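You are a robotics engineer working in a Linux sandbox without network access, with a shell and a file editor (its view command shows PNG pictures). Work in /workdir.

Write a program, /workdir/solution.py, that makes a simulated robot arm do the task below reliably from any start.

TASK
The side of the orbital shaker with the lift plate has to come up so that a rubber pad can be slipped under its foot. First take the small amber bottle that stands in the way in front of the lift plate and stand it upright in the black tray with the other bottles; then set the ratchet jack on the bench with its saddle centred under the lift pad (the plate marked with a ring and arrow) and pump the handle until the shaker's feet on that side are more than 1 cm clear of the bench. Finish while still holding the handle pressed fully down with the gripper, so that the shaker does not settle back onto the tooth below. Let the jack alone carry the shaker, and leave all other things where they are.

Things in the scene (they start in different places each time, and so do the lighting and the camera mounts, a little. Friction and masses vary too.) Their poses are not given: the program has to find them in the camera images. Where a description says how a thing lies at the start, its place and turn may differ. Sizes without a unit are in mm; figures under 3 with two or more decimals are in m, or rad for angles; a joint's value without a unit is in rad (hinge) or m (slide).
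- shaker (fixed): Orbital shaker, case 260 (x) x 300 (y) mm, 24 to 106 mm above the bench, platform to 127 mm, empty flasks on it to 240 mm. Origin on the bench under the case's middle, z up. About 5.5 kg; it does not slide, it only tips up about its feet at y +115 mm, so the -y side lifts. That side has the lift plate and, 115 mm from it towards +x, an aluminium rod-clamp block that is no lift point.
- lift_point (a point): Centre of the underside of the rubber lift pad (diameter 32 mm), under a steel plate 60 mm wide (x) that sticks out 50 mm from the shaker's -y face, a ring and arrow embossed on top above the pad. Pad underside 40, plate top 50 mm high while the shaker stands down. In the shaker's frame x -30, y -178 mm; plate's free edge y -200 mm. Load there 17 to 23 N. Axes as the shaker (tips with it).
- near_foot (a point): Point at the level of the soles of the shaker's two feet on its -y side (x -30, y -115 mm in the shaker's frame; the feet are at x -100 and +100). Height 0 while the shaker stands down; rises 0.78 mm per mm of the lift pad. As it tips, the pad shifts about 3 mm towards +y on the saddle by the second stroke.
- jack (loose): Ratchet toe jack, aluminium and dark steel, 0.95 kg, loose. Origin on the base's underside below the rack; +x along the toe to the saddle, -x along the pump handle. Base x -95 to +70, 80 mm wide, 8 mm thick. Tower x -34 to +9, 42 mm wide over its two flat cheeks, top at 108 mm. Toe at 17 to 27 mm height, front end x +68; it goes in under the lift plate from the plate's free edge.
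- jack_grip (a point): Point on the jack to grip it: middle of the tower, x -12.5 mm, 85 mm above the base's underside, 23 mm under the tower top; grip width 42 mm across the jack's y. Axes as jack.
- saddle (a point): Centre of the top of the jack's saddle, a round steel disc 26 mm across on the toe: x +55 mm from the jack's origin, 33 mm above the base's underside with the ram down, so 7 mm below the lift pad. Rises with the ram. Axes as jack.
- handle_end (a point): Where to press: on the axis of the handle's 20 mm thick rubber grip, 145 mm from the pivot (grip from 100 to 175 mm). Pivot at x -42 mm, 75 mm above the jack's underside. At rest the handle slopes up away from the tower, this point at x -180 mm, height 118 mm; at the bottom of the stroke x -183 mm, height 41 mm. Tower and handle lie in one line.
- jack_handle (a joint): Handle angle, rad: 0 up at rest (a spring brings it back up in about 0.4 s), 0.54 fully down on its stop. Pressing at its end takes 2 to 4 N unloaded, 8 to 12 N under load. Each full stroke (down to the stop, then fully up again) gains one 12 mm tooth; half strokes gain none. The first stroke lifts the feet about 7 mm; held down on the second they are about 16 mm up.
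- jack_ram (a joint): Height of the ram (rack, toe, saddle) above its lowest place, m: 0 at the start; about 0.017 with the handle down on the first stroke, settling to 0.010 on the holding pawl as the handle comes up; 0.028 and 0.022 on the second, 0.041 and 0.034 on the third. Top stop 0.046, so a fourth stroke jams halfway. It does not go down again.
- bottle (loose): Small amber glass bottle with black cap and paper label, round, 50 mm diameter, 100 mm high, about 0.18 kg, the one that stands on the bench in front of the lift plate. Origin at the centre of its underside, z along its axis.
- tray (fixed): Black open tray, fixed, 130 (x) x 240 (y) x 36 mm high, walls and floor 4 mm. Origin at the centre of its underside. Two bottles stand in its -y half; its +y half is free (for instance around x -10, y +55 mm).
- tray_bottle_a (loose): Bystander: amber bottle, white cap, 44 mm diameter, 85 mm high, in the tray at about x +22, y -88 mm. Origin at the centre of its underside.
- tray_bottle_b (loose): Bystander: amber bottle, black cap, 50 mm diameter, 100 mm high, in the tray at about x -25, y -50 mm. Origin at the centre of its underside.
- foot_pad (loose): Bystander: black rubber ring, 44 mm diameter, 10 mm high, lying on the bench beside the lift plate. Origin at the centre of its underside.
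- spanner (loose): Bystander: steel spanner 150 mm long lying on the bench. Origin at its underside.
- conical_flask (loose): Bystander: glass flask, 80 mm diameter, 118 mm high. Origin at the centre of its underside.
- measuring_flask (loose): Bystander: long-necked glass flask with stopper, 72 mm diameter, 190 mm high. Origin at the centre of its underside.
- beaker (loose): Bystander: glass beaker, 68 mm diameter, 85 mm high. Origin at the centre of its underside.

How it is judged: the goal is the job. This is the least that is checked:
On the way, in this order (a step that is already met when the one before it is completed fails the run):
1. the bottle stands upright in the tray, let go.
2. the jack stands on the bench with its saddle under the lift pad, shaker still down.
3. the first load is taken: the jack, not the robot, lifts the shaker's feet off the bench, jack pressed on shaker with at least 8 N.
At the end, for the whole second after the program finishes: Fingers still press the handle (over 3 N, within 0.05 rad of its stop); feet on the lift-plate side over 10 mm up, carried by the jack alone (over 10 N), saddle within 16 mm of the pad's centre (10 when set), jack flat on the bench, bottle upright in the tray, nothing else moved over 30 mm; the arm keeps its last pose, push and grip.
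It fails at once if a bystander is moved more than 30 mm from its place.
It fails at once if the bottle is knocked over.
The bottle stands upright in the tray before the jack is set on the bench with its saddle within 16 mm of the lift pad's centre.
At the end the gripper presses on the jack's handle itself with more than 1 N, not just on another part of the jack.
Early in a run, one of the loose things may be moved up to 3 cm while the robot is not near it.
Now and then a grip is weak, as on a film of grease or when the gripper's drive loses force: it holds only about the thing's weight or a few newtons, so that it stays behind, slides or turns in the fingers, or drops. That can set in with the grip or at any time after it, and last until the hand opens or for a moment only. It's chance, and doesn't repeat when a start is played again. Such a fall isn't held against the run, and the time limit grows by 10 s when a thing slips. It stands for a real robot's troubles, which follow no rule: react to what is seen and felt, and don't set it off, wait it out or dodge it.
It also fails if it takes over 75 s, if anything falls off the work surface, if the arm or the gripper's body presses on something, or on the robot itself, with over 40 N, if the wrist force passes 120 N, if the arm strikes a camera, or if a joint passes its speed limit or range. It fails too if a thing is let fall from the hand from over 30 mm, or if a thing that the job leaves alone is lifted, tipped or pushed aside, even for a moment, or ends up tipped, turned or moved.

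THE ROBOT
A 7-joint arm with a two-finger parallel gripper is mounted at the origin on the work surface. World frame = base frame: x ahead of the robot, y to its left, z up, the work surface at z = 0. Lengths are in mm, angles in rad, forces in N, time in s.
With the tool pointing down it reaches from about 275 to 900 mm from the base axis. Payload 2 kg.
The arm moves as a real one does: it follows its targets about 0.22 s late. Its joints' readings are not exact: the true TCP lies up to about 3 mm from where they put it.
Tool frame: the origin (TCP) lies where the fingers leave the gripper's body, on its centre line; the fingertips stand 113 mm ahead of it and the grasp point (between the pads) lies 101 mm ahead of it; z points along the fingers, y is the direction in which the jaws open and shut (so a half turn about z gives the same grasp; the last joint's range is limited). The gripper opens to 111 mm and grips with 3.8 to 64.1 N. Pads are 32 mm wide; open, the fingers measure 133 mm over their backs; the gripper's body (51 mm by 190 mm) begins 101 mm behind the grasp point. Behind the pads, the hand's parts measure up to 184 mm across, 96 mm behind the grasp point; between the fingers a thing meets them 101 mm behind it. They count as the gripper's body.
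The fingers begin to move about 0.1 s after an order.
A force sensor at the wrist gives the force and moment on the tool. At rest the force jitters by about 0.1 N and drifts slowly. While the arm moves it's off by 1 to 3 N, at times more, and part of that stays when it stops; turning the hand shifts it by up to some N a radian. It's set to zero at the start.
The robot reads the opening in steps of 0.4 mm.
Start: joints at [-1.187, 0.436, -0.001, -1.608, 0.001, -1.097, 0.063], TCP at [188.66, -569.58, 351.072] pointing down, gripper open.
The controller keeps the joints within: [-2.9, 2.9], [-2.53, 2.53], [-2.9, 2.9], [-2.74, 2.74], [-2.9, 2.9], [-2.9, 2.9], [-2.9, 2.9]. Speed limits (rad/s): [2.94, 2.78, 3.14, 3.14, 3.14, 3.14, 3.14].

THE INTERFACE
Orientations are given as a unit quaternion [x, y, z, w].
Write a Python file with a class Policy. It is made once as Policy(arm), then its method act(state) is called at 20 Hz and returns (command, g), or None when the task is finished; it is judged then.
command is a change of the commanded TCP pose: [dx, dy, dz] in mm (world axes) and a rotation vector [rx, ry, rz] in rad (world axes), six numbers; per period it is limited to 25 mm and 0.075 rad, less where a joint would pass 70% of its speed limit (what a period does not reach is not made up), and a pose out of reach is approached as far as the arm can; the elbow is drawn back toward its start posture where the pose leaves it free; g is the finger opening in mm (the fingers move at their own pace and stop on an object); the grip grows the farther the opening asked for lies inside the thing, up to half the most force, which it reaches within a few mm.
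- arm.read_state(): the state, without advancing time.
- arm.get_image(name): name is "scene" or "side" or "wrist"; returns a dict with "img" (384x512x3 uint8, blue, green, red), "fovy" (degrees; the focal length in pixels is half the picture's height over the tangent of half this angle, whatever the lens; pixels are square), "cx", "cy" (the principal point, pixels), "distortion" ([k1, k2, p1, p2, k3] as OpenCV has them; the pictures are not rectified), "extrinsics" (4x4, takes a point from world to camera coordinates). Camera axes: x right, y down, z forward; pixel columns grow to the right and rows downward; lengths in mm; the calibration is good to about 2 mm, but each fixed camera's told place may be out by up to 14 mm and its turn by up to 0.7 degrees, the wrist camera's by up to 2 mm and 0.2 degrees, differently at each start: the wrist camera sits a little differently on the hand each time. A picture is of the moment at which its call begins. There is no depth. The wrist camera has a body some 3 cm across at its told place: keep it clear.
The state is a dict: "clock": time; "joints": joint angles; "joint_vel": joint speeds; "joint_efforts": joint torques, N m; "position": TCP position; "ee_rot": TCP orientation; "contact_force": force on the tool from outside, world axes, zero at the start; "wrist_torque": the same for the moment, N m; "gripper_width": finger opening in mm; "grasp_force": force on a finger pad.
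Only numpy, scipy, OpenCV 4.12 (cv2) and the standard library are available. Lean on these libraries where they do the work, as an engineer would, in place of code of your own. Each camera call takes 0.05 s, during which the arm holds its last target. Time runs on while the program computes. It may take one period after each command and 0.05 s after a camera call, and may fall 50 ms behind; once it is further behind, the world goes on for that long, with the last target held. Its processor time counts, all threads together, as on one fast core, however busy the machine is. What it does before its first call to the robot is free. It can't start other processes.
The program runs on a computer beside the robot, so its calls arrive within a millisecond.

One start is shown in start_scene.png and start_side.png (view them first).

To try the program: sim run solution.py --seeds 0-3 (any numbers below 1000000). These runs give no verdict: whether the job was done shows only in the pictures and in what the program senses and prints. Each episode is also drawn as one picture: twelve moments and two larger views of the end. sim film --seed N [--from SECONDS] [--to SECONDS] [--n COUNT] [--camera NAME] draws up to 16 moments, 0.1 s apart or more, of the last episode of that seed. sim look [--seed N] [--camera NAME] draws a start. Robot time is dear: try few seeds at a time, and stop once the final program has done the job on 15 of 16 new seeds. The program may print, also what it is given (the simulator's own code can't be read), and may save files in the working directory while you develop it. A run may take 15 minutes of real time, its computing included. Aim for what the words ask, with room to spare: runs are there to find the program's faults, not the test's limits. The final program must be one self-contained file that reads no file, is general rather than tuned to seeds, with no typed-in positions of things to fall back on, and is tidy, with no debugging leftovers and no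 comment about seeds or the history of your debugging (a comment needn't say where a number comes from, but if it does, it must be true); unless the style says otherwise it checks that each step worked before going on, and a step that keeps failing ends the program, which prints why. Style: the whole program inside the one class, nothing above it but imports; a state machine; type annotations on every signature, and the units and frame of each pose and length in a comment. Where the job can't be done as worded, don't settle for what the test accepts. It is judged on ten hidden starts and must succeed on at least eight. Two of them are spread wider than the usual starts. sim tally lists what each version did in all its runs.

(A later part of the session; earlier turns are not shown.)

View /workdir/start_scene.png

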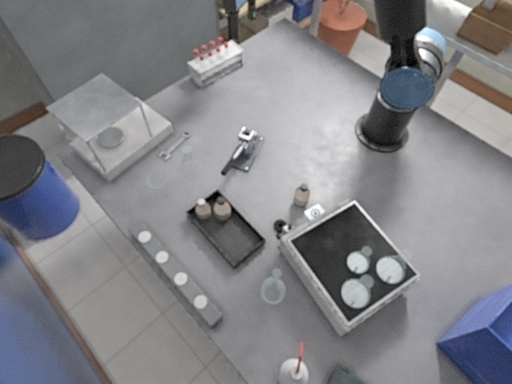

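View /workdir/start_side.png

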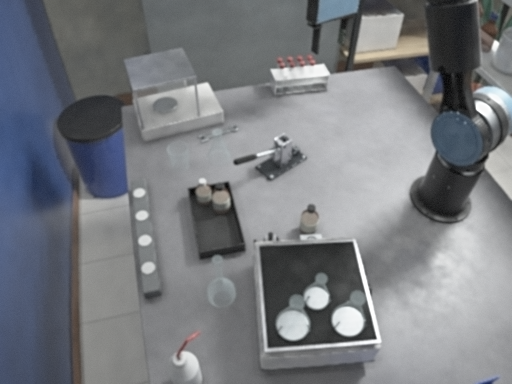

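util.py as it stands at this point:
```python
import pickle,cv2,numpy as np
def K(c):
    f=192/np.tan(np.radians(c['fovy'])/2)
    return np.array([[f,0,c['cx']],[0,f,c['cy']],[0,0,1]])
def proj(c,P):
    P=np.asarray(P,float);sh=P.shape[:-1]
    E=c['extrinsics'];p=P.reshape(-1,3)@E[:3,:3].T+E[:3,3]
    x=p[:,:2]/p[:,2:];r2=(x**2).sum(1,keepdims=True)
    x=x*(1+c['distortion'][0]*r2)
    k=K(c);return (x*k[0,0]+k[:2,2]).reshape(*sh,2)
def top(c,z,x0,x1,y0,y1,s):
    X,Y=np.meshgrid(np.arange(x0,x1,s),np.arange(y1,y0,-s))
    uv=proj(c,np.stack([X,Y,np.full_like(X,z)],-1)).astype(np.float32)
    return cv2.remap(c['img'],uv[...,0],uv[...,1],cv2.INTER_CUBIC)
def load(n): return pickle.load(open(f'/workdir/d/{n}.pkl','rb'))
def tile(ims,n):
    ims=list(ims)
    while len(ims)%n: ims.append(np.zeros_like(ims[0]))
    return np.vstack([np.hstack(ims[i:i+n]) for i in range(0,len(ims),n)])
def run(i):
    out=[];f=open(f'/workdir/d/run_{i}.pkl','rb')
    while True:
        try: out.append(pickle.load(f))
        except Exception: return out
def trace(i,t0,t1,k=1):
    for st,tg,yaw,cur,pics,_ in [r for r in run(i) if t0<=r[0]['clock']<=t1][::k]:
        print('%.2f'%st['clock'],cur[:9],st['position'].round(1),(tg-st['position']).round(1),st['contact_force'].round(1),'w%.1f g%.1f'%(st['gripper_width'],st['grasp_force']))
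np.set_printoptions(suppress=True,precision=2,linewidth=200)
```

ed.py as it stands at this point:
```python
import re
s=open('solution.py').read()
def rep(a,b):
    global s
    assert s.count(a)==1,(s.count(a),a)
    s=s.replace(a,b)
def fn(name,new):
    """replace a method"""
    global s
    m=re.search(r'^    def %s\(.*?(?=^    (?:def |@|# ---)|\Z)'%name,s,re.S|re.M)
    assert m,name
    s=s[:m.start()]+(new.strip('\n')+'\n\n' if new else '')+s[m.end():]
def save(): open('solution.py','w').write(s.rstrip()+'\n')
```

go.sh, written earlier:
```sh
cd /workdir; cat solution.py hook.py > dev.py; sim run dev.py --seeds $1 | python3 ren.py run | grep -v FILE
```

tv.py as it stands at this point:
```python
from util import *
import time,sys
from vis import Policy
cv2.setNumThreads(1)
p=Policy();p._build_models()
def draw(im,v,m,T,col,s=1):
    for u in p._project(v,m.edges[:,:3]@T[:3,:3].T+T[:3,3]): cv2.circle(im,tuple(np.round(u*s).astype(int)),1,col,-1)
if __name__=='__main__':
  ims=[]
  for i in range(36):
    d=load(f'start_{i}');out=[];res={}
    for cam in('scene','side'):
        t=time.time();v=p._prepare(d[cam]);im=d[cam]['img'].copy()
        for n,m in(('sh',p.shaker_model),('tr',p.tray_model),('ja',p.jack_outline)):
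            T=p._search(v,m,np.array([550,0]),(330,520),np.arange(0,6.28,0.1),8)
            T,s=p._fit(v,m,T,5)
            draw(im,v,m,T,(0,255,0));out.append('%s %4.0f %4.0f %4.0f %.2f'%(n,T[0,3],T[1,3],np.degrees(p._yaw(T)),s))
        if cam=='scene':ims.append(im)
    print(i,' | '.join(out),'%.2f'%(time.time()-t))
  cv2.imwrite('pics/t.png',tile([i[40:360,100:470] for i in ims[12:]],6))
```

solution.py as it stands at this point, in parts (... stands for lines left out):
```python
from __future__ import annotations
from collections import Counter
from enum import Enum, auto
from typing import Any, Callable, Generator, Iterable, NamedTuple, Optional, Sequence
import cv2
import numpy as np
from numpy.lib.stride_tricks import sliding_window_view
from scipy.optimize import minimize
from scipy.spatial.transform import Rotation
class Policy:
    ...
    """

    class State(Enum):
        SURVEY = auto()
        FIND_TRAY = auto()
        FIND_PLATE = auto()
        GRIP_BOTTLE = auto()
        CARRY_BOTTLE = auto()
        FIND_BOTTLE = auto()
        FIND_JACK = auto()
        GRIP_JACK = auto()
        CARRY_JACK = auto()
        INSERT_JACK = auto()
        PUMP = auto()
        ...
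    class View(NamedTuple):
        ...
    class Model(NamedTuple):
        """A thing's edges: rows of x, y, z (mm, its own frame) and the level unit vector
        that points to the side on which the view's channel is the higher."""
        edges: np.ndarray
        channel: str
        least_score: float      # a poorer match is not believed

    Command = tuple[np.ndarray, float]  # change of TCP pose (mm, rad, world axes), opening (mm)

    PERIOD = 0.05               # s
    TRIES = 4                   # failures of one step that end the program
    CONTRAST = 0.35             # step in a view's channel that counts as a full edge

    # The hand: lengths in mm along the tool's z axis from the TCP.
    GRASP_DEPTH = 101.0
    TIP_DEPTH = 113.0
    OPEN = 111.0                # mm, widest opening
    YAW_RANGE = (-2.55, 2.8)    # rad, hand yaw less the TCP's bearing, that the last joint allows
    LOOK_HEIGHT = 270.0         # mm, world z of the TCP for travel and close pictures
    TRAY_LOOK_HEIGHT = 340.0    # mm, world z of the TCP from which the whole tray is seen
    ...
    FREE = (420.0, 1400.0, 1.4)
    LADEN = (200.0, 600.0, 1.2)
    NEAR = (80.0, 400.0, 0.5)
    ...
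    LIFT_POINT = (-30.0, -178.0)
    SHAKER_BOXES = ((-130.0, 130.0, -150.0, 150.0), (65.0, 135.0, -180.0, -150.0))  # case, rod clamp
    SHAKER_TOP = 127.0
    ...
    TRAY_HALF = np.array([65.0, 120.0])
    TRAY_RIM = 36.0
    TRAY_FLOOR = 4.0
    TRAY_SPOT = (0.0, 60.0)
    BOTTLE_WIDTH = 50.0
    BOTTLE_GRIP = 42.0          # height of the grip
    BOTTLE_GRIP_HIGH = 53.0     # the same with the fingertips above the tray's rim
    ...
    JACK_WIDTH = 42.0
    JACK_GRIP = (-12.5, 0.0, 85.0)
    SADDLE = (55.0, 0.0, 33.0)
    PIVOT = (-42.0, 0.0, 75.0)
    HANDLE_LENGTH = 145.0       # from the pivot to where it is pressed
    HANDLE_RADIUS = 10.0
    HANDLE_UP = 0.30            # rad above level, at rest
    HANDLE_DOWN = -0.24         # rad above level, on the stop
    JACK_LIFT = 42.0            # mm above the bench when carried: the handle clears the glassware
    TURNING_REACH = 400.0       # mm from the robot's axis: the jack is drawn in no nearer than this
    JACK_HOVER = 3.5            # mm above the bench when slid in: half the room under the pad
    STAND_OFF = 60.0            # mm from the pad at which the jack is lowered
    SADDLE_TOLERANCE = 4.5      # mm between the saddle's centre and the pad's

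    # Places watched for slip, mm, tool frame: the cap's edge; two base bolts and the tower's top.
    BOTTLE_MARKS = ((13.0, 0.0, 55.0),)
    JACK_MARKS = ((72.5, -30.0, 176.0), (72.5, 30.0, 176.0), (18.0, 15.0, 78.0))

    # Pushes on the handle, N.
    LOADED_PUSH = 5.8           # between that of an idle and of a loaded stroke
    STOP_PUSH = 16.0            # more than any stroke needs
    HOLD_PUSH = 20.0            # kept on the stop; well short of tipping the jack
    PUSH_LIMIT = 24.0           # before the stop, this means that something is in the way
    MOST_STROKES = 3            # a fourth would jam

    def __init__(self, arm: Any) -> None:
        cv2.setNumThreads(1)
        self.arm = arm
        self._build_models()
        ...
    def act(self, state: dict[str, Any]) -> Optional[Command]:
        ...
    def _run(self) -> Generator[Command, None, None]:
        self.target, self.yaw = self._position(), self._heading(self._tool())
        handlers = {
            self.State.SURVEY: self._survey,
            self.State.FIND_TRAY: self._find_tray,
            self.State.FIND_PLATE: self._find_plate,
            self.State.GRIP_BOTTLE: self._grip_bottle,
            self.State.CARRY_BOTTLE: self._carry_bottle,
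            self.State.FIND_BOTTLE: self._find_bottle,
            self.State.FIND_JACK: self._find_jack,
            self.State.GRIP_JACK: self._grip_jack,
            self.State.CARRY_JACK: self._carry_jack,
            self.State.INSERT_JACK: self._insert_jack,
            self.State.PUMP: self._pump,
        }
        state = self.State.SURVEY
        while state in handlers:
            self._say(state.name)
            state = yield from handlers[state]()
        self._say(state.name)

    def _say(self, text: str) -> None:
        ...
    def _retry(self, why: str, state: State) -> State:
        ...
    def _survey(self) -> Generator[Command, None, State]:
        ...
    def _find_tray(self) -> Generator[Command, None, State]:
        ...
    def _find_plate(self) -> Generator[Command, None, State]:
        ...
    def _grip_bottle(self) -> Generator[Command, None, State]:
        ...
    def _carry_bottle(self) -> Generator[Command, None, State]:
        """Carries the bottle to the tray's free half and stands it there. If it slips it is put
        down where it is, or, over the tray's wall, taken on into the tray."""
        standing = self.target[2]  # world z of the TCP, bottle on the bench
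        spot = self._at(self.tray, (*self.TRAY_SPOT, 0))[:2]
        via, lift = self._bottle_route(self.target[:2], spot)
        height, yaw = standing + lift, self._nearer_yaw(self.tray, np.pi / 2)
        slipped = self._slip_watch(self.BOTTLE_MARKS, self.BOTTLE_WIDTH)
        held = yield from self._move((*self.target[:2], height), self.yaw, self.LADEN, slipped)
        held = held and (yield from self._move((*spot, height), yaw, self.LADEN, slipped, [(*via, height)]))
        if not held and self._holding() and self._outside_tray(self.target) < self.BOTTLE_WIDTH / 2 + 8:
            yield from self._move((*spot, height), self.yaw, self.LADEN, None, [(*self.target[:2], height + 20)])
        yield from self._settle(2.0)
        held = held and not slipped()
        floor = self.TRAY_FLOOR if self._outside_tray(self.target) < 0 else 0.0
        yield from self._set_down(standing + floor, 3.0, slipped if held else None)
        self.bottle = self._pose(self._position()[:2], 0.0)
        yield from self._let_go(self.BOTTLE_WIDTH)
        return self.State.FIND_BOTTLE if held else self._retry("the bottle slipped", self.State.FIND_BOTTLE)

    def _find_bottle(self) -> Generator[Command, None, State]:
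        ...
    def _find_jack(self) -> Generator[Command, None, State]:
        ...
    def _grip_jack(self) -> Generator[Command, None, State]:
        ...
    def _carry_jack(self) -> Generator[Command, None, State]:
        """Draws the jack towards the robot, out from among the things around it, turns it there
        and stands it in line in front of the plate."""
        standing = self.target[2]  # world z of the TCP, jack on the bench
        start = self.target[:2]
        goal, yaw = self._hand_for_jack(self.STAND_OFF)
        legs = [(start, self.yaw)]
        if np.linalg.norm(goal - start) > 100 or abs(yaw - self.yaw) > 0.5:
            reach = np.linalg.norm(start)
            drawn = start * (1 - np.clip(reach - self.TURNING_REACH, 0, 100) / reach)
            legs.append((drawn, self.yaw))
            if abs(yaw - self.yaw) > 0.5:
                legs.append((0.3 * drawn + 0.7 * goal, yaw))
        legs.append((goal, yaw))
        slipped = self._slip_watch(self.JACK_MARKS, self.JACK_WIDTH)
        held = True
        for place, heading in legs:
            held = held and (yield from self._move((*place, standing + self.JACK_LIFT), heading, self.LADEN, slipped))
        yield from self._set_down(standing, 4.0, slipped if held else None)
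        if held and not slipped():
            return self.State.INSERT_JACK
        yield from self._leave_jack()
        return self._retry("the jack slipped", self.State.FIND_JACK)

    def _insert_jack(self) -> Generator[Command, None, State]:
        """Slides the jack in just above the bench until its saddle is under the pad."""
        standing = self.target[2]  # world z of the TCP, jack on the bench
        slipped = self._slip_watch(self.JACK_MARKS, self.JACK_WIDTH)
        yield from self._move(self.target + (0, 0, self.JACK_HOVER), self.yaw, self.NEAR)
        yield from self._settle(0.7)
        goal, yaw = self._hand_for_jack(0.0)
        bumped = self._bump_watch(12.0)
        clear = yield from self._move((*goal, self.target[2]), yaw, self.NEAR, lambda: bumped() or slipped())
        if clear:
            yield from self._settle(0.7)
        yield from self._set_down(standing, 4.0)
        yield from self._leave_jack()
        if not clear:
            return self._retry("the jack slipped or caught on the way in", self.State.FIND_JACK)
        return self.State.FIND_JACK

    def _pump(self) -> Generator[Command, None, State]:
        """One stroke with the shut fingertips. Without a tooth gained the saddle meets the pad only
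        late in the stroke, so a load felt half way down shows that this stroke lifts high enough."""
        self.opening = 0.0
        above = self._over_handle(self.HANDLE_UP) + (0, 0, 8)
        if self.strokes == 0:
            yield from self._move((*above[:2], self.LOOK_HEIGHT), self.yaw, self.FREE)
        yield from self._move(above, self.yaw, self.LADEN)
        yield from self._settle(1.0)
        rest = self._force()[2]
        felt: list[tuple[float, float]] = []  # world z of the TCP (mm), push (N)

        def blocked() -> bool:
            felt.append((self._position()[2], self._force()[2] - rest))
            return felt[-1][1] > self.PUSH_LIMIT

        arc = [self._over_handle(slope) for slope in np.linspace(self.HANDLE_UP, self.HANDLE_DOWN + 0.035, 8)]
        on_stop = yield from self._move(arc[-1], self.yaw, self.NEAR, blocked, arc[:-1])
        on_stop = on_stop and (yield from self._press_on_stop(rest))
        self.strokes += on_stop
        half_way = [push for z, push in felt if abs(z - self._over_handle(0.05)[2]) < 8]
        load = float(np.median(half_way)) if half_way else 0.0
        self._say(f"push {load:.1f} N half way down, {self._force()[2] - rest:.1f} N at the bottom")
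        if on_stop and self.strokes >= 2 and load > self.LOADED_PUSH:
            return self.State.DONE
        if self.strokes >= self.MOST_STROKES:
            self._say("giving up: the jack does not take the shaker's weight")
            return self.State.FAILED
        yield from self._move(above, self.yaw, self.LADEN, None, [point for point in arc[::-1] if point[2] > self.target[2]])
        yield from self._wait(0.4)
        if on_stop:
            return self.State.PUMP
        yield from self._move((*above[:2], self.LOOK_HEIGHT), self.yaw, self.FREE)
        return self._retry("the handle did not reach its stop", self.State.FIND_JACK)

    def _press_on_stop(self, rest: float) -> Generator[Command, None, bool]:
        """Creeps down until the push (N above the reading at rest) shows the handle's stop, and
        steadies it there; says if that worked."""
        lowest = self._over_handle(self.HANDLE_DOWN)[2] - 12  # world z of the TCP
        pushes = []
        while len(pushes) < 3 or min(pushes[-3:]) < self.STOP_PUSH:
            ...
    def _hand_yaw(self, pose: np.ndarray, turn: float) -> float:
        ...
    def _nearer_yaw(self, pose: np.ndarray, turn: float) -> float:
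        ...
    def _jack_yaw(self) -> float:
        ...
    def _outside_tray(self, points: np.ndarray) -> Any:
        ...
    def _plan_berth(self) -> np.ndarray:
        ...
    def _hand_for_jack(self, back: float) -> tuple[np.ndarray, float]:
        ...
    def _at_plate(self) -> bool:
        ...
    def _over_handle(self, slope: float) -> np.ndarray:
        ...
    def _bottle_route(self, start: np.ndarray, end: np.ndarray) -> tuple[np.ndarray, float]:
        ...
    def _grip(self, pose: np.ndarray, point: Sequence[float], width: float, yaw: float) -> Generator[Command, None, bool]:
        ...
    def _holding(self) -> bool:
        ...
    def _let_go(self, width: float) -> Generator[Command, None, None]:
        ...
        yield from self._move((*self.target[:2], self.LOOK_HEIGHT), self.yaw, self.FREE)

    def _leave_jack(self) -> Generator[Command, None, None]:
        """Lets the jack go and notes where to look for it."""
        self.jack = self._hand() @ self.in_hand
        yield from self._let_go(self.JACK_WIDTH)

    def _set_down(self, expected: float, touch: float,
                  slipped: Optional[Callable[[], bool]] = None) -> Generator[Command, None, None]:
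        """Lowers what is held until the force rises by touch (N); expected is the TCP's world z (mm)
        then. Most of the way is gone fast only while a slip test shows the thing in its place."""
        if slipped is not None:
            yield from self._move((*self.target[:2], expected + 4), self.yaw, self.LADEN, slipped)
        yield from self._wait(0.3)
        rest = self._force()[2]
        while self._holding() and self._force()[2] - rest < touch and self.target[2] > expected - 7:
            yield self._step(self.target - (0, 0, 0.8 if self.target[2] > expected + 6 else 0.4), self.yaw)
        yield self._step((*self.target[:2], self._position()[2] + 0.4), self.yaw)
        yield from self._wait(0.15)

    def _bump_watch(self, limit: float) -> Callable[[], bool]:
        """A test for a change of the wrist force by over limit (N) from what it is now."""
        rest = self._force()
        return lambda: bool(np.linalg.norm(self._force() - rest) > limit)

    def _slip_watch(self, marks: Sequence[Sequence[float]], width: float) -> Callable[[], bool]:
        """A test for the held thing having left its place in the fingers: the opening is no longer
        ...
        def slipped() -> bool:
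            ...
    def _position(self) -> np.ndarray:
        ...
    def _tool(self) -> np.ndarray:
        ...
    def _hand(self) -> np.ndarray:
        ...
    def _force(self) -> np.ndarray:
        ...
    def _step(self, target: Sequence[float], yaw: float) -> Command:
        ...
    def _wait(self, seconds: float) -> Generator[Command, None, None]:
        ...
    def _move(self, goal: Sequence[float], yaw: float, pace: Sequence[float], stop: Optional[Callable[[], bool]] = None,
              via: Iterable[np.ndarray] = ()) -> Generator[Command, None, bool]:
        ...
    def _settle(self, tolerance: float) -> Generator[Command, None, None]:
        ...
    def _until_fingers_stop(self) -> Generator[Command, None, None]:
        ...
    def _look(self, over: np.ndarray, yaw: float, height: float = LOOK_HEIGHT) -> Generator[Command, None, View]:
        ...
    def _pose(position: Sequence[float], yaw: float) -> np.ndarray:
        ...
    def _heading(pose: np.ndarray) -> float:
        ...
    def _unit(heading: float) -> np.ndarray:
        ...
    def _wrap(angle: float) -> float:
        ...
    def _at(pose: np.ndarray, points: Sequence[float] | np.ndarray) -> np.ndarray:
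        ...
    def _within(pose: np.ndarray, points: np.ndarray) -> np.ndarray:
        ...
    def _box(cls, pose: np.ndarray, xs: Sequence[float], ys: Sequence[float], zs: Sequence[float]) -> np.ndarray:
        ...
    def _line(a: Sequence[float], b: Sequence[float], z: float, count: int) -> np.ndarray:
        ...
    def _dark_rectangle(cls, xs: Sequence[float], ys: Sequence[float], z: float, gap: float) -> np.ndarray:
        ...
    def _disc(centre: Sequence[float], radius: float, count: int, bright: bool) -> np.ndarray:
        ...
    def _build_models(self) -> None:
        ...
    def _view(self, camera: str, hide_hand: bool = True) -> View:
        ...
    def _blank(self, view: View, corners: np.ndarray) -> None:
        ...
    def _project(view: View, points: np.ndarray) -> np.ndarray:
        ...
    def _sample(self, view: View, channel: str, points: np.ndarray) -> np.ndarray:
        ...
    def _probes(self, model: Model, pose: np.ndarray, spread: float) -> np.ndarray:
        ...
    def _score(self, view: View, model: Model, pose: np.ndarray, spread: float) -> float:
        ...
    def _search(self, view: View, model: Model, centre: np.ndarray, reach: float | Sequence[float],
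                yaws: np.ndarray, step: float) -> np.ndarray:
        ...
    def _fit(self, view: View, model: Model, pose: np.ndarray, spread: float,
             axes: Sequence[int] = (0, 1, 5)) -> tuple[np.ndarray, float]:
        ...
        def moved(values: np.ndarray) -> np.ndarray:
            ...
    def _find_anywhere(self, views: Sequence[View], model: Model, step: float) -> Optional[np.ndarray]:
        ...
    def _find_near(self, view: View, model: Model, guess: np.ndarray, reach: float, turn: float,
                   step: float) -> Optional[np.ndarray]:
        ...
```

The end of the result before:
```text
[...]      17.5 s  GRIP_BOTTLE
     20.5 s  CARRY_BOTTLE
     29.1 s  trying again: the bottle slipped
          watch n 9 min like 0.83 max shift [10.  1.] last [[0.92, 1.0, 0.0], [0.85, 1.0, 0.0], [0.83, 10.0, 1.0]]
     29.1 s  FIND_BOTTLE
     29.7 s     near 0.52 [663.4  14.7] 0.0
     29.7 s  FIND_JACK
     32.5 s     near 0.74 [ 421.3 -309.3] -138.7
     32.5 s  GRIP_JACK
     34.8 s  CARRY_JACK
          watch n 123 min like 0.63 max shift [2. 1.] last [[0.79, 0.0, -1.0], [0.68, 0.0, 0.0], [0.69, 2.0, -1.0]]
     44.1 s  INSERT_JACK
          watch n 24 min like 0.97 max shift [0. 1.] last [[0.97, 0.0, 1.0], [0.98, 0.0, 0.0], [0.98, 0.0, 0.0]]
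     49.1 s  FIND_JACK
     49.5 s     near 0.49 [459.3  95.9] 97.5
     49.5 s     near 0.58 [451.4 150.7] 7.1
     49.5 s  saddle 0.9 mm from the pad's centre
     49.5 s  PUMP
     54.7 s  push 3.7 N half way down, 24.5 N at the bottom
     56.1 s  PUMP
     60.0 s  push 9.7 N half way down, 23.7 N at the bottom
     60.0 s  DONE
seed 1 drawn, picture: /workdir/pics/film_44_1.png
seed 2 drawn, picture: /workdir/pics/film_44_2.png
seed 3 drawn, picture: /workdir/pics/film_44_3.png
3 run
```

```bash
cd /workdir; python3 - <<'E'
from util import *
from scipy.spatial.transform import Rotation as R
ims=[]
for s,t1 in ((2,13),(3,12)):
  P=[p for x in run(s) for p in x[4] if p[0]=='wrist' and p[3]=='CARRY_BOTTLE' and p[2]['clock']<t1+3]
  for p in [P[0],P[len(P)//2]]+P[-3:]:
    im=p[1]['img'].copy();st=p[2]
    u=proj(p[1],R.from_quat(st['ee_rot']).apply([13,0,55])+st['position']).astype(int)
    cv2.rectangle(im,tuple(u-14),tuple(u+14),(0,255,0));im=cv2.resize(im[160:320,150:310],None,fx=2.4,fy=2.4)
    cv2.putText(im,'%.1f'%st['clock'],(5,20),0,.6,(0,255,255));ims.append(im)
cv2.imwrite('pics/t.png',tile(ims,5))
trace(1,12,13.6,2);print();trace(1,25.8,28,2);print();trace(1,30.2,31.6,2);print();trace(1,41.5,44,1)
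E
```

View /workdir/pics/t.png

```text
12.03 CARRY_BOT [666.7 -28.5 150.9] [-0.1  0.  -1.1] [-0.4 -0.6 -1.9] w49.0 g32.0
12.12 CARRY_BOT [666.7 -28.5 150.6] [-0.1  0.  -1.6] [-0.2 -0.5 -2. ] w49.0 g32.0
12.22 CARRY_BOT [666.6 -28.5 149.8] [-0.1  0.  -1.6] [-0.6 -0.2 -1.3] w49.0 g32.0
12.32 CARRY_BOT [666.5 -28.5 148.8] [ 0.   0.  -1.4] [-0.3 -0.4 -1.9] w49.0 g32.0
12.43 CARRY_BOT [666.5 -28.5 147.9] [ 0.1  0.  -1.3] [-0.7 -0.5 -1.5] w49.0 g32.0
12.53 CARRY_BOT [666.5 -28.5 147.1] [ 0.1  0.  -1.3] [-0.8 -0.4 -1.5] w49.0 g32.0
12.62 CARRY_BOT [666.5 -28.5 146.3] [ 0.1  0.  -1.3] [-0.6 -0.2 -1.6] w49.0 g32.0
12.72 CARRY_BOT [666.6 -28.5 146.3] [0.  0.  0.4] [-3.2  1.2 11.8] w49.0 g32.0
12.82 CARRY_BOT [666.6 -28.5 146.2] [-0.1  0.   0.4] [-3.7  1.4 13.3] w49.0 g32.0
12.93 CARRY_BOT [666.7 -28.5 146.2] [-0.1  0.1  0.4] [-3.9  1.2 15.1] w49.0 g32.0
13.03 CARRY_BOT [666.8 -28.5 146. ] [-0.2  0.1  0.7] [-1.  -0.2  0.4] w55.5 g0.0
13.12 CARRY_BOT [666.6 -28.5 145.7] [-0.1  0.   0.9] [-0.6 -0.   0.2] w68.2 g0.0
13.22 CARRY_BOT [666.6 -28.6 145.6] [0.  0.1 1.1] [-0.6 -0.4  0. ] w69.7 g0.0
13.32 CARRY_BOT [666.5 -28.6 145.5] [0.1 0.1 1.1] [-0.5 -0.2  0. ] w70.1 g0.0
13.43 CARRY_BOT [666.5 -28.5 145.4] [0.1 0.1 7.2] [-0.5 -0.3 -0.1] w70.1 g0.0
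13.53 CARRY_BOT [666.5 -28.5 145.6] [ 0.1  0.  22.7] [-0.3 -0.3 -0.6] w70.1 g0.0

25.82 CARRY_JAC [526.3  -6.2 206.8] [ -0.2   0.3 -14.4] [ 0.1 -0.2 -9.1] w41.7 g32.0
25.98 CARRY_JAC [526.4  -6.2 198.2] [-0.2  0.3 -8.2] [ -0.2   0.2 -10. ] w41.7 g32.0
26.07 CARRY_JAC [526.2  -6.1 193.8] [-0.   0.2 -3.8] [ 0.6 -0.2 -9.5] w41.7 g32.0
26.18 CARRY_JAC [526.2  -6.2 191.2] [-0.   0.2 -1.2] [-0.2 -0.1 -9.9] w41.7 g32.0
26.27 CARRY_JAC [526.4  -6.1 190.3] [-0.2  0.2 -0.3] [ 0.1 -0.2 -9.4] w41.7 g32.0
26.38 CARRY_JAC [526.5  -6.1 189.8] [-0.3  0.2 -0.6] [-0.1 -0.1 -9.6] w41.7 g32.0
26.48 CARRY_JAC [526.4  -6.1 189.3] [-0.2  0.2 -0.9] [-0.2  0.2 -9.5] w41.7 g32.0
26.57 CARRY_JAC [526.4  -6.1 188.8] [-0.2  0.1 -1.2] [-0.3 -0.2 -9.5] w41.7 g32.0
26.68 CARRY_JAC [526.4  -6.1 188.4] [-0.2  0.1 -1.6] [-0.3 -0.3 -9.1] w41.7 g32.0
26.77 CARRY_JAC [526.5  -6.1 187.9] [-0.3  0.2 -1.9] [-0.3 -0.3 -9. ] w41.7 g32.0
26.88 CARRY_JAC [526.5  -6.1 187.1] [-0.3  0.2 -1.9] [-0.6 -0.1 -8.9] w41.7 g32.0
26.98 CARRY_JAC [526.5  -6.1 186.2] [-0.3  0.2  0.4] [-1.4  0.9 -2.6] w41.7 g32.0
27.07 CARRY_JAC [527.   -6.3 186. ] [-0.8  0.4  0.6] [-2.8  1.6  7.9] w41.7 g32.0
27.18 INSERT_JA [527.2  -6.4 186. ] [-1.   0.4  0.9] [-3.6  1.5 11.5] w41.7 g32.0
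27.38 INSERT_JA [527.3  -6.4 186. ] [-1.1  0.5  2.8] [-1.9  0.6  4.4] w41.7 g32.0
27.48 INSERT_JA [527.3  -6.4 186.1] [-1.1  0.5  4. ] [ 0.8 -0.8 -4.4] w41.7 g32.0
27.57 INSERT_JA [526.6  -6.2 186.5] [-0.4  0.2  3.6] [ 0.4 -0.  -9.2] w41.7 g32.0
27.68 INSERT_JA [525.5  -5.9 187.5] [ 0.7 -0.   2.6] [-0.4 -0.4 -9.2] w41.7 g32.0
27.77 INSERT_JA [525.9  -6.  188.5] [0.3 0.1 1.6] [-0.4 -0.2 -9.1] w41.7 g32.0
27.88 INSERT_JA [526.   -6.1 189. ] [0.2 0.1 1.1] [-0.4 -0.1 -9.6] w41.7 g32.0
27.98 INSERT_JA [526.1  -6.1 189.3] [0.1 0.1 0.8] [-0.3 -0.1 -9.4] w41.7 g32.0

30.23 INSERT_JA [515.6  53.7 190.3] [-0.2 -0.5 -0.6] [-0.1 -0.3 -9.4] w41.7 g32.0
30.32 INSERT_JA [515.6  53.6 190.3] [-0.2 -0.5 -1.4] [-0.2 -0.1 -9.4] w41.7 g32.0
30.43 INSERT_JA [515.6  53.4 190.1] [-0.2 -0.3 -2. ] [ 0.2 -0.4 -9.5] w41.7 g32.0
30.52 INSERT_JA [515.7  53.3 189.9] [-0.3 -0.2 -2.6] [-0.1 -0.2 -9.5] w41.7 g32.0
30.62 INSERT_JA [515.8  53.3 189.6] [-0.4 -0.2 -3.1] [-0.  -0.2 -9. ] w41.7 g32.0
30.73 INSERT_JA [515.8  53.3 188.7] [-0.4 -0.2 -3. ] [-0.3  0.  -9.2] w41.7 g32.0
30.82 INSERT_JA [515.7  53.2 187.5] [-0.3 -0.1 -2.6] [-0.2 -0.2 -9.5] w41.7 g32.0
30.93 INSERT_JA [515.6  53.2 186.4] [-0.2 -0.1 -2.3] [-0.7  0.5 -7.6] w41.7 g32.0
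31.02 INSERT_JA [515.9  53.1 186.1] [-0.5 -0.   0.5] [-2.9  1.   6.2] w41.7 g32.0
31.12 INSERT_JA [516.   53.1 186. ] [-0.6  0.   0.5] [-2.9  1.1  7.7] w41.7 g32.0
31.23 INSERT_JA [516.1  53.1 186.1] [-0.6  0.   0.5] [-2.2  0.7  4.5] w41.7 g32.0
31.32 INSERT_JA [516.2  53.1 186.1] [-0.7 -0.   0.5] [-0.1  0.   0.2] w48.3 g0.0
31.43 INSERT_JA [516.2  53.1 186.2] [-0.8 -0.   0.3] [-0.2 -0.3  0.3] w60.3 g0.0
31.52 INSERT_JA [516.1  53.2 186.5] [-0.7 -0.1  0.1] [-0.1 -0.1 -0.2] w61.7 g0.0

41.52 PUMP [ 548.1 -118.2  169.4] [-0.5 -0.3 -2.3] [-1.7  1.7 13.2] w0.4 g6.1
41.58 PUMP [ 548.1 -118.2  169. ] [-0.5 -0.3 -2.2] [-1.6  2.4 13.4] w0.4 g6.1
41.62 PUMP [ 548.1 -118.2  168.6] [-0.5 -0.3 -2.2] [-1.3  3.  13.1] w0.4 g6.2
41.67 PUMP [ 548.1 -118.2  168.3] [-0.5 -0.3 -2.2] [-1.4  3.9 13.4] w0.4 g6.2
41.73 PUMP [ 548.1 -118.2  167.9] [-0.5 -0.3 -2.2] [-1.4  4.4 13.9] w0.4 g6.2
41.77 PUMP [ 548.1 -118.2  167.6] [-0.5 -0.3 -2.2] [-1.4  5.2 14. ] w0.4 g6.3
41.83 PUMP [ 548.  -118.2  167.3] [-0.5 -0.3 -2.2] [-1.2  5.2 14.1] w0.4 g6.3
41.88 PUMP [ 548.  -118.2  166.9] [-0.4 -0.4 -2.2] [-1.   5.2 14.2] w0.4 g6.3
41.92 PUMP [ 548.  -118.1  166.5] [-0.4 -0.4 -2.2] [-1.4  5.3 14.5] w0.4 g6.3
41.98 PUMP [ 548.  -118.   166.2] [-0.4 -0.5 -2.2] [-1.2  5.6 14.5] w0.4 g6.3
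42.02 PUMP [ 548.  -118.   165.8] [-0.4 -0.5 -2.2] [-1.3  5.8 14.3] w0.4 g6.3
42.08 PUMP [ 548.  -117.9  165.5] [-0.4 -0.6 -2.2] [-1.7  5.7 14.8] w0.4 g6.3
42.12 PUMP [ 548.  -117.9  165.1] [-0.4 -0.6 -2.2] [-1.7  5.9 14.7] w0.4 g6.3
42.17 PUMP [ 548.  -117.9  164.8] [-0.4 -0.7 -2.2] [-1.3  5.9 14.3] w0.4 g6.1
42.23 PUMP [ 548.  -117.8  164.4] [-0.4 -0.7 -2.2] [-1.6  5.9 14.6] w0.4 g6.2
42.27 PUMP [ 548.  -117.8  164. ] [-0.4 -0.8 -2.2] [-1.1  6.3 15.1] w0.4 g6.3
42.33 PUMP [ 548.  -117.7  163.7] [-0.4 -0.8 -2.2] [-1.2  6.5 14.7] w0.4 g6.3
42.38 PUMP [ 548.  -117.7  163.3] [-0.4 -0.8 -2.2] [-1.5  6.4 14.7] w0.4 g6.2
42.42 PUMP [ 548.  -117.7  163. ] [-0.4 -0.9 -2.1] [-1.5  6.8 14.6] w0.4 g6.3
42.48 PUMP [ 548.  -117.6  162.7] [-0.4 -0.9 -1.8] [-1.3  6.7 17.3] w0.4 g7.5
42.52 PUMP [ 548.  -117.6  162.4] [-0.4 -0.9 -1.6] [-1.8  7.4 19.2] w0.4 g8.3
42.58 PUMP [ 548.  -117.6  162.2] [-0.4 -0.9 -1.4] [-2.2  7.5 20.6] w0.4 g8.9
42.62 PUMP [ 548.  -117.6  162.1] [-0.4 -0.9 -1.2] [-2.4  7.8 21.3] w0.4 g9.3
42.67 PUMP [ 548.1 -117.6  162. ] [-0.5 -1.  -1.1] [-2.9  7.9 22. ] w0.4 g9.6
42.73 PUMP [ 548.1 -117.6  161.9] [-0.5 -1.  -1. ] [-2.8  8.1 22.6] w0.4 g9.8
42.77 PUMP [ 548.1 -117.6  161.9] [-0.5 -1.  -0.9] [-3.   8.  22.2] w0.4 g9.8
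42.83 PUMP [ 548.1 -117.6  161.9] [-0.5 -1.  -0.9] [-3.   7.9 22.5] w0.4 g9.8
42.88 PUMP [ 548.1 -117.6  161.9] [-0.5 -1.  -0.9] [-3.   7.9 22.6] w0.4 g9.8
42.92 PUMP [ 548.1 -117.6  161.9] [-0.5 -1.  -0.8] [-3.   7.7 22.6] w0.4 g9.8
42.98 PUMP [ 548.1 -117.6  161.9] [-0.5 -1.  -0.8] [-2.8  8.1 22.6] w0.4 g9.8
43.02 PUMP [ 548.1 -117.6  161.9] [-0.5 -1.  -0.8] [-3.3  7.9 22.6] w0.4 g9.8
43.08 PUMP [ 548.1 -117.6  161.9] [-0.5 -1.  -0.7] [-2.9  8.  22.4] w0.4 g9.8
43.12 PUMP [ 548.1 -117.6  161.9] [-0.5 -1.  -0.7] [-3.   7.8 22.5] w0.4 g9.8
43.17 PUMP [ 548.1 -117.6  161.9] [-0.5 -1.  -0.7] [-3.   8.1 22.5] w0.4 g9.8
43.23 DONE [ 548.1 -117.6  161.9] [-0.5 -1.  -0.7] [-3.3  8.1 22.4] w0.4 g9.8
```

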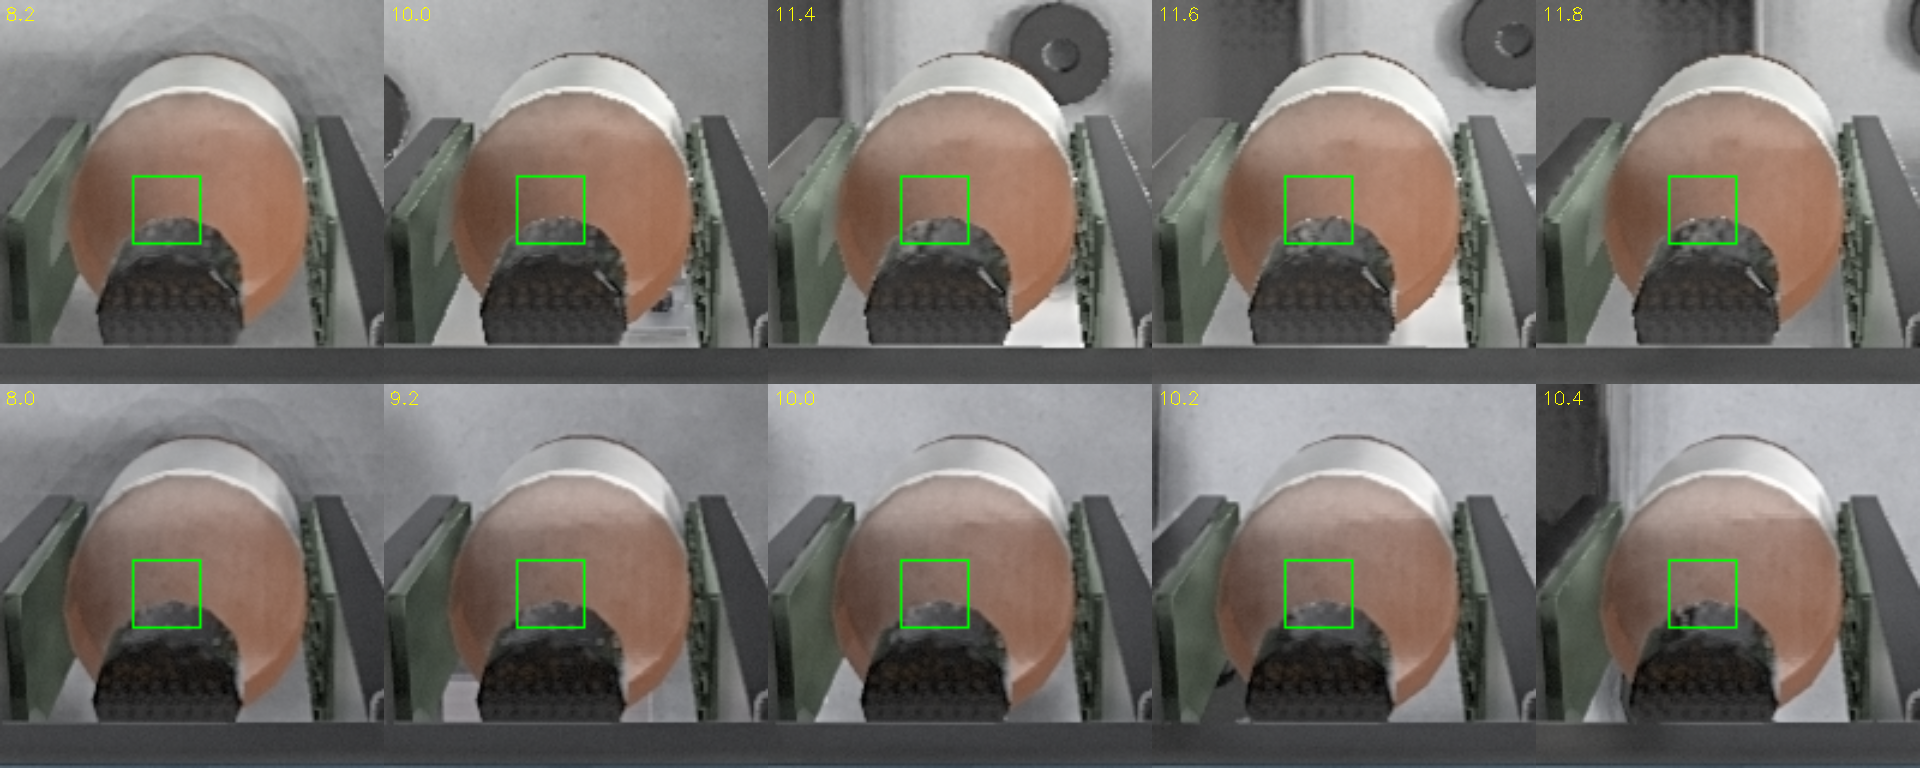

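```bash
cd /workdir; cat > e3.py <<'E'
from ed import *
fn('_slip_watch','''
    def _slip_watch(self, marks: Marks, width: float) -> Callable[[], bool]:
        """A test for the held thing having left its place in the fingers: the opening is no longer
        its width (mm), or most of its marks have shifted. The jaws let it shift only up or down
        the wrist picture."""
        play = np.array([1, 12])  # pixels across and down the picture that a patch is looked for
        size = np.full(2, marks.size)
        view = self._view("wrist", hide_hand=False)
        pixels = self._project(view, self._at(self._tool(), marks.points)).tolist()
        patches = [cv2.getRectSubPix(getattr(view, marks.channel), size, pixel) for pixel in pixels]
        last_look = self.sensed["clock"]
        gone = False

        def slipped() -> bool:
            nonlocal last_look, gone
            gone = gone or abs(self.sensed["gripper_width"] - width) > 4
            if not gone and self.sensed["clock"] - last_look > 0.17:
                last_look = self.sensed["clock"]
                picture = getattr(self._view("wrist", hide_hand=False), marks.channel)
                moved = []
                for pixel, patch in zip(pixels, patches):
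                    around = cv2.getRectSubPix(picture, size + 2 * play, pixel)
                    _, likeness, _, corner = cv2.minMaxLoc(cv2.matchTemplate(around, patch, cv2.TM_CCOEFF_NORMED))
                    moved.append(likeness < 0.4 or abs(corner[1] - play[1]) > 3)
                    self._dbg.append((round(likeness, 2), corner[0] - play[0], corner[1] - play[1]))
                gone = sum(moved) > len(moved) / 2
            return gone

        return slipped
''')
rep('''    Command = tuple''','''    class Marks(NamedTuple):
        """Places on a held thing that are watched for slip."""
        points: Sequence[Sequence[float]]  # mm, tool frame
        channel: str
        size: int               # pixels across the patch around each

    Command = tuple''')
rep('''    # Places watched for slip, mm, tool frame: the cap's edge; two base bolts and the tower's top.
    BOTTLE_MARKS = ((13.0, 0.0, 55.0),)
    JACK_MARKS = ((72.5, -30.0, 176.0), (72.5, 30.0, 176.0), (18.0, 15.0, 78.0))
''','''    # The edge of the bottle's cap; two of the jack's base bolts and its tower's top (mm, tool frame).
    BOTTLE_MARKS = Marks(((10.0, 0.0, 55.0),), "amber", 49)
    JACK_MARKS = Marks(((72.5, -30.0, 176.0), (72.5, 30.0, 176.0), (18.0, 15.0, 78.0)), "light", 29)
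''')
fn('_set_down','''
    def _set_down(self, expected: float, touch: float,
                  slipped: Optional[Callable[[], bool]] = None) -> Generator[Command, None, None]:
        """Lowers what is held until the force rises by touch (N); expected is the TCP's world z (mm)
        then. It goes fast to just above that only while a slip test shows the thing in its place."""
        fast_to = expected + (4 if slipped else 65)
        if self._holding() and self.target[2] > fast_to:
            yield from self._move((*self.target[:2], fast_to), self.yaw, self.LADEN, slipped)
        yield from self._wait(0.3)
        rest = self._force()[2]
        while self._holding() and self._force()[2] - rest < touch and self.target[2] > expected - 7:
            yield self._step(self.target - (0, 0, 0.9 if self.target[2] > expected + 6 else 0.4), self.yaw)
        yield self._step((*self.target[:2], self._position()[2] + 0.8), self.yaw)
        yield from self._wait(0.15)
''')
rep('''        standing = self.target[2]  # world z of the TCP, jack on the bench
        slipped = self._slip_watch(self.JACK_MARKS, self.JACK_WIDTH)
        yield from self._move(self.target + (0, 0, self.JACK_HOVER), self.yaw, self.NEAR)
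''','''        standing = self._position()[2]  # world z of the TCP, jack on the bench
        slipped = self._slip_watch(self.JACK_MARKS, self.JACK_WIDTH)
        yield from self._move((*self.target[:2], standing + self.JACK_HOVER), self.yaw, self.NEAR)
''')
rep('''np.linspace(self.HANDLE_UP, self.HANDLE_DOWN + 0.035, 8)]''','''np.linspace(self.HANDLE_UP, self.HANDLE_CREEP, 8)]''')
fn('_press_on_stop','''
    def _press_on_stop(self) -> Generator[Command, None, bool]:
        """Creeps on along the handle's arc until the push rises against the stop, and steadies it
        there; says if that worked."""
        slope = self.HANDLE_CREEP
        pushes = []  # N, world z

        def rise() -> float:
            return float(np.mean(pushes[-2:]) - np.median(pushes[:6]))

        while len(pushes) < 6 or rise() < self.STOP_RISE:
            slope -= 0.3 / self.HANDLE_LENGTH
            if slope < self.HANDLE_DOWN - 0.09:
                return False
            yield self._step(self._over_handle(slope), self.yaw)
            pushes.append(self._force()[2])
        for _ in range(14):
            yield self._step(self.target + (0, 0, np.clip(0.02 * (rise() - self.HOLD_RISE), -0.2, 0.2)), self.yaw)
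            pushes.append(self._force()[2])
        return rise() > self.STOP_RISE
''')
rep('self._press_on_stop(rest)','self._press_on_stop()')
rep('''    STOP_PUSH = 16.0            # more than any stroke needs
    HOLD_PUSH = 20.0            # kept on the stop; well short of tipping the jack
''','''    STOP_RISE = 4.0             # above the push of the stroke: the stop is reached
    HOLD_RISE = 8.0             # the same, kept on the stop; well short of tipping the jack
''')
rep('''    HANDLE_DOWN = -0.24 ''','''    HANDLE_CREEP = -0.19        # rad above level, from where the stop is felt for
    HANDLE_DOWN = -0.24 ''')
save()
E
python3 e3.py; cat > tb.py <<'E'
from util import *
import solution
class A:
    def get_image(s,n): return s.d
for sd in (0,1,2,3):
  P=[p for x in run(sd) for p in x[4] if p[0]=='wrist' and p[3]=='CARRY_BOTTLE' and p[2]['clock']<15]
  a=A();p=solution.Policy(a);a.d=P[0][1];p.sensed=P[0][2]
  w=p._slip_watch(p.BOTTLE_MARKS,50)
  for q in P[1:]:
    a.d=q[1];p.sensed=q[2];w()
  print(np.array(p._dbg).T)
E
python3 tb.py; bash go.sh 4-7
```

```text
[[ 1.    1.    1.    1.    0.99  0.98  0.97]
 [ 0.    0.    0.    0.    0.    0.    0.  ]
 [ 0.    0.    0.    0.    0.    0.   -2.  ]]
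[[ 1.    1.    1.    1.    1.    1.    1.    1.    1.    1.    1.    1.    0.99  0.99  0.99  0.99  0.99  0.99]
 [ 0.    0.    0.    0.    0.    0.    0.    0.    0.    0.    0.    0.    0.   -1.   -1.   -1.   -1.   -1.  ]
 [ 0.    0.    0.    0.    0.    0.    0.    0.    0.    0.    0.    0.    0.    0.    0.    0.    0.    0.  ]]
[[1.   1.   1.   1.   1.   1.   1.   1.   1.   1.   1.   1.   1.   1.   1.   1.   1.   0.99]
 [0.   0.   0.   0.   0.   0.   0.   0.   0.   0.   0.   0.   0.   0.   0.   0.   0.   0.  ]
 [0.   0.   0.   0.   0.   0.   0.   0.   0.   0.   0.   0.   0.   0.   0.   0.   0.   0.  ]]
[[1.   0.99 1.   1.   1.   1.   1.   0.99 0.99 0.99 0.99 0.99]
 [0.   0.   0.   0.   0.   0.   0.   0.   0.   0.   0.   0.  ]
 [0.   0.   0.   0.   0.   0.   0.   0.   0.   0.   0.   0.  ]]
seed 4: ran (44.25 s, 0.4 s of it while the program computed)
  peaks (forces smoothed over 0.04 s; joint_speed as a share of its limit): {'wrist_N': 22.71, 'joint_speed': 0.31}
  printed:
      0.0 s  SURVEY
      0.1 s     any 0.95 [505.4 250.6] -4.8
      0.1 s     any 0.78 [684.6 -90.7] -179.1
      0.1 s     any 0.84 [ 418.7 -248.7] 81.9
      0.1 s  FIND_TRAY
      3.4 s     near 0.57 [687.6 -96.1] -179.9
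      3.4 s  FIND_PLATE
      4.8 s     near 0.80 [472.2  69. ] -5.2
      4.8 s     near 0.70 [468.5  -2.1] -5.2
      4.8 s  GRIP_BOTTLE
      7.7 s  CARRY_BOTTLE
          watch n 21 min like 0.99 max shift [1. 1.] last [[0.99, 0.0, 1.0], [0.99, 0.0, 1.0], [0.99, 0.0, 1.0]]
     14.6 s  FIND_BOTTLE
     15.2 s     near 0.54 [687.2 -34.9] 0.0
     15.2 s  FIND_JACK
     16.9 s     near 0.60 [ 431.4 -266.5] 81.5
     16.9 s  GRIP_JACK
     19.1 s  CARRY_JACK
          watch n 81 min like 0.94 max shift [0. 0.] last [[0.98, 0.0, 0.0], [0.98, 0.0, 0.0], [0.99, 0.0, 0.0]]
     25.6 s  INSERT_JACK
          watch n 24 min like 0.99 max shift [0. 0.] last [[0.99, 0.0, 0.0], [0.99, 0.0, 0.0], [0.99, 0.0, 0.0]]
     30.6 s  FIND_JACK
     31.0 s     near 0.46 [467.8  13.8] 84.8
     31.0 s     near 0.55 [472.   68.2] -5.2
     31.0 s  saddle 0.9 mm from the pad's centre
     31.0 s  PUMP
     36.9 s  push 3.6 N half way down, 21.2 N at the bottom
     38.2 s  PUMP
     42.8 s  push 9.3 N half way down, 22.4 N at the bottom
     42.8 s  DONE
seed 5: ran (46.67 s, 0.42 s of it while the program computed)
  peaks (forces smoothed over 0.04 s; joint_speed as a share of its limit): {'wrist_N': 23.92, 'joint_speed': 0.38}
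  printed:
      0.0 s  SURVEY
      0.1 s     any 0.94 [475.4 153.4] 1.5
      0.1 s     any 0.68 [708.7 -67.1] -0.7
      0.1 s     any 0.79 [ 412.5 -294.1] 123.1
      0.1 s  FIND_TRAY
      3.5 s     near 0.53 [707.1 -67.2] -0.6
      3.5 s  FIND_PLATE
      5.0 s     near 0.90 [448.8 -28.1] 0.0
      5.0 s     near 0.57 [460.2 -98.7] 0.0
      5.0 s  GRIP_BOTTLE
      7.8 s  CARRY_BOTTLE
          watch n 29 min like 0.95 max shift [1. 1.] last [[0.96, -1.0, 1.0], [0.95, -1.0, 1.0], [0.96, -1.0, 1.0]]
     16.4 s  FIND_BOTTLE
     17.0 s     near 0.54 [706.4  -5.8] 0.0
     17.0 s  FIND_JACK
     18.8 s     near 0.50 [ 385.5 -278.2] 122.7
     18.8 s  GRIP_JACK
     21.0 s  CARRY_JACK
          watch n 81 min like 0.89 max shift [1. 0.] last [[0.93, 0.0, 0.0], [0.96, 0.0, 0.0], [0.89, -1.0, 0.0]]
     27.5 s  INSERT_JACK
          watch n 24 min like 0.98 max shift [0. 0.] last [[0.98, 0.0, 0.0], [0.99, 0.0, 0.0], [0.99, 0.0, 0.0]]
     32.9 s  FIND_JACK
     33.2 s     near 0.51 [448.8 -83.2] 90.3
     33.2 s     near 0.60 [448.7 -28.6] 0.0
     33.2 s  saddle 0.4 mm from the pad's centre
     33.2 s  PUMP
     39.3 s  push 2.7 N half way down, 23.7 N at the bottom
     40.7 s  PUMP
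     45.2 s  push 10.4 N half way down, 23.0 N at the bottom
     45.2 s  DONE
seed 6: ran (46.52 s, 0.47 s of it while the program computed)
  peaks (forces smoothed over 0.04 s; joint_speed as a share of its limit): {'wrist_N': 23.84, 'joint_speed': 0.53}
  printed:
      0.0 s  SURVEY
      0.1 s     any 0.89 [378.7 330.8] 24.1
      0.1 s     any 0.77 [ 688.7 -122.3] 179.4
      0.1 s     any 0.77 [ 474.1 -279.7] 177.1
      0.1 s  FIND_TRAY
      3.4 s     near 0.71 [ 677.7 -124.2] 179.9
      3.4 s  FIND_PLATE
      5.1 s     near 0.84 [424.2 138.9] 23.8
      5.1 s     near 0.76 [464.5  84.9] 23.8
      5.1 s  GRIP_BOTTLE
      7.9 s  CARRY_BOTTLE
          watch n 23 min like 0.97 max shift [0. 1.] last [[0.98, 0.0, 0.0], [0.97, 0.0, 0.0], [0.98, 0.0, 1.0]]
     15.3 s  FIND_BOTTLE
     15.9 s     near 0.65 [677.8 -63.6] 0.0
     15.9 s  FIND_JACK
     17.8 s     near 0.75 [ 496.1 -300. ] 178.2
     17.8 s  GRIP_JACK
     20.1 s  CARRY_JACK
          watch n 99 min like 0.81 max shift [1. 1.] last [[0.9, 0.0, -1.0], [0.9, 0.0, -1.0], [0.91, 0.0, 0.0]]
     27.7 s  INSERT_JACK
          watch n 24 min like 0.99 max shift [0. 0.] last [[0.99, 0.0, 0.0], [0.99, 0.0, 0.0], [1.0, 0.0, 0.0]]
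     32.9 s  FIND_JACK
     33.2 s     near 0.55 [447.1  88.3] 114.4
     33.2 s     near 0.60 [424.3 138.2] 23.8
     33.2 s  saddle 0.3 mm from the pad's centre
     33.2 s  PUMP
     39.1 s  push 3.3 N half way down, 23.0 N at the bottom
     40.5 s  PUMP
     45.1 s  push 10.2 N half way down, 23.1 N at the bottom
     45.1 s  DONE
seed 7: ran (50.11 s, 0.41 s of it while the program computed)
  peaks (forces smoothed over 0.04 s; joint_speed as a share of its limit): {'wrist_N': 23.25, 'joint_speed': 0.51}
  printed:
      0.0 s  SURVEY
      0.1 s     any 0.91 [527.4 346.8] 4.1
      0.1 s     any 0.85 [719.2 -52. ] -177.1
      0.1 s     any 0.81 [ 478.7 -341.8] -99.9
      0.1 s  FIND_TRAY
      3.6 s     near 0.73 [719.2 -56.6] -177.0
      3.6 s  FIND_PLATE
      5.1 s     near 0.81 [524.4 153.9] 4.6
      5.1 s     near 0.61 [523.1  94. ] 4.6
      5.1 s  GRIP_BOTTLE
      7.9 s  CARRY_BOTTLE
          watch n 20 min like 0.99 max shift [1. 0.] last [[0.99, 0.0, 0.0], [0.99, -1.0, 0.0], [0.99, 0.0, 0.0]]
     14.7 s  FIND_BOTTLE
     15.3 s     near 0.55 [716.7   4.2] 0.0
     15.3 s  FIND_JACK
     18.8 s     near 0.50 [ 479.6 -360.9] -99.2
     18.8 s  GRIP_JACK
     20.9 s  CARRY_JACK
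          watch n 144 min like 0.57 max shift [1. 1.] last [[0.68, 1.0, 0.0], [0.71, 1.0, 0.0], [0.83, 1.0, 0.0]]
     31.5 s  INSERT_JACK
          watch n 24 min like 0.99 max shift [0. 0.] last [[0.99, 0.0, 0.0], [0.99, 0.0, 0.0], [1.0, 0.0, 0.0]]
     36.5 s  FIND_JACK
     36.8 s     near 0.53 [530.1  98. ] 94.8
     36.8 s     near 0.58 [524.2 153.1] 4.6
     36.8 s  saddle 1.3 mm from the pad's centre
     36.8 s  PUMP
     42.7 s  push 2.7 N half way down, 22.5 N at the bottom
     44.1 s  PUMP
     48.7 s  push 9.7 N half way down, 21.9 N at the bottom
     48.7 s  DONE
seed 4 drawn, picture: /workdir/pics/film_48_4.png
seed 5 drawn, picture: /workdir/pics/film_48_5.png
seed 6 drawn, picture: /workdir/pics/film_48_6.png
seed 7 drawn, picture: /workdir/pics/film_48_7.png
4 run
```

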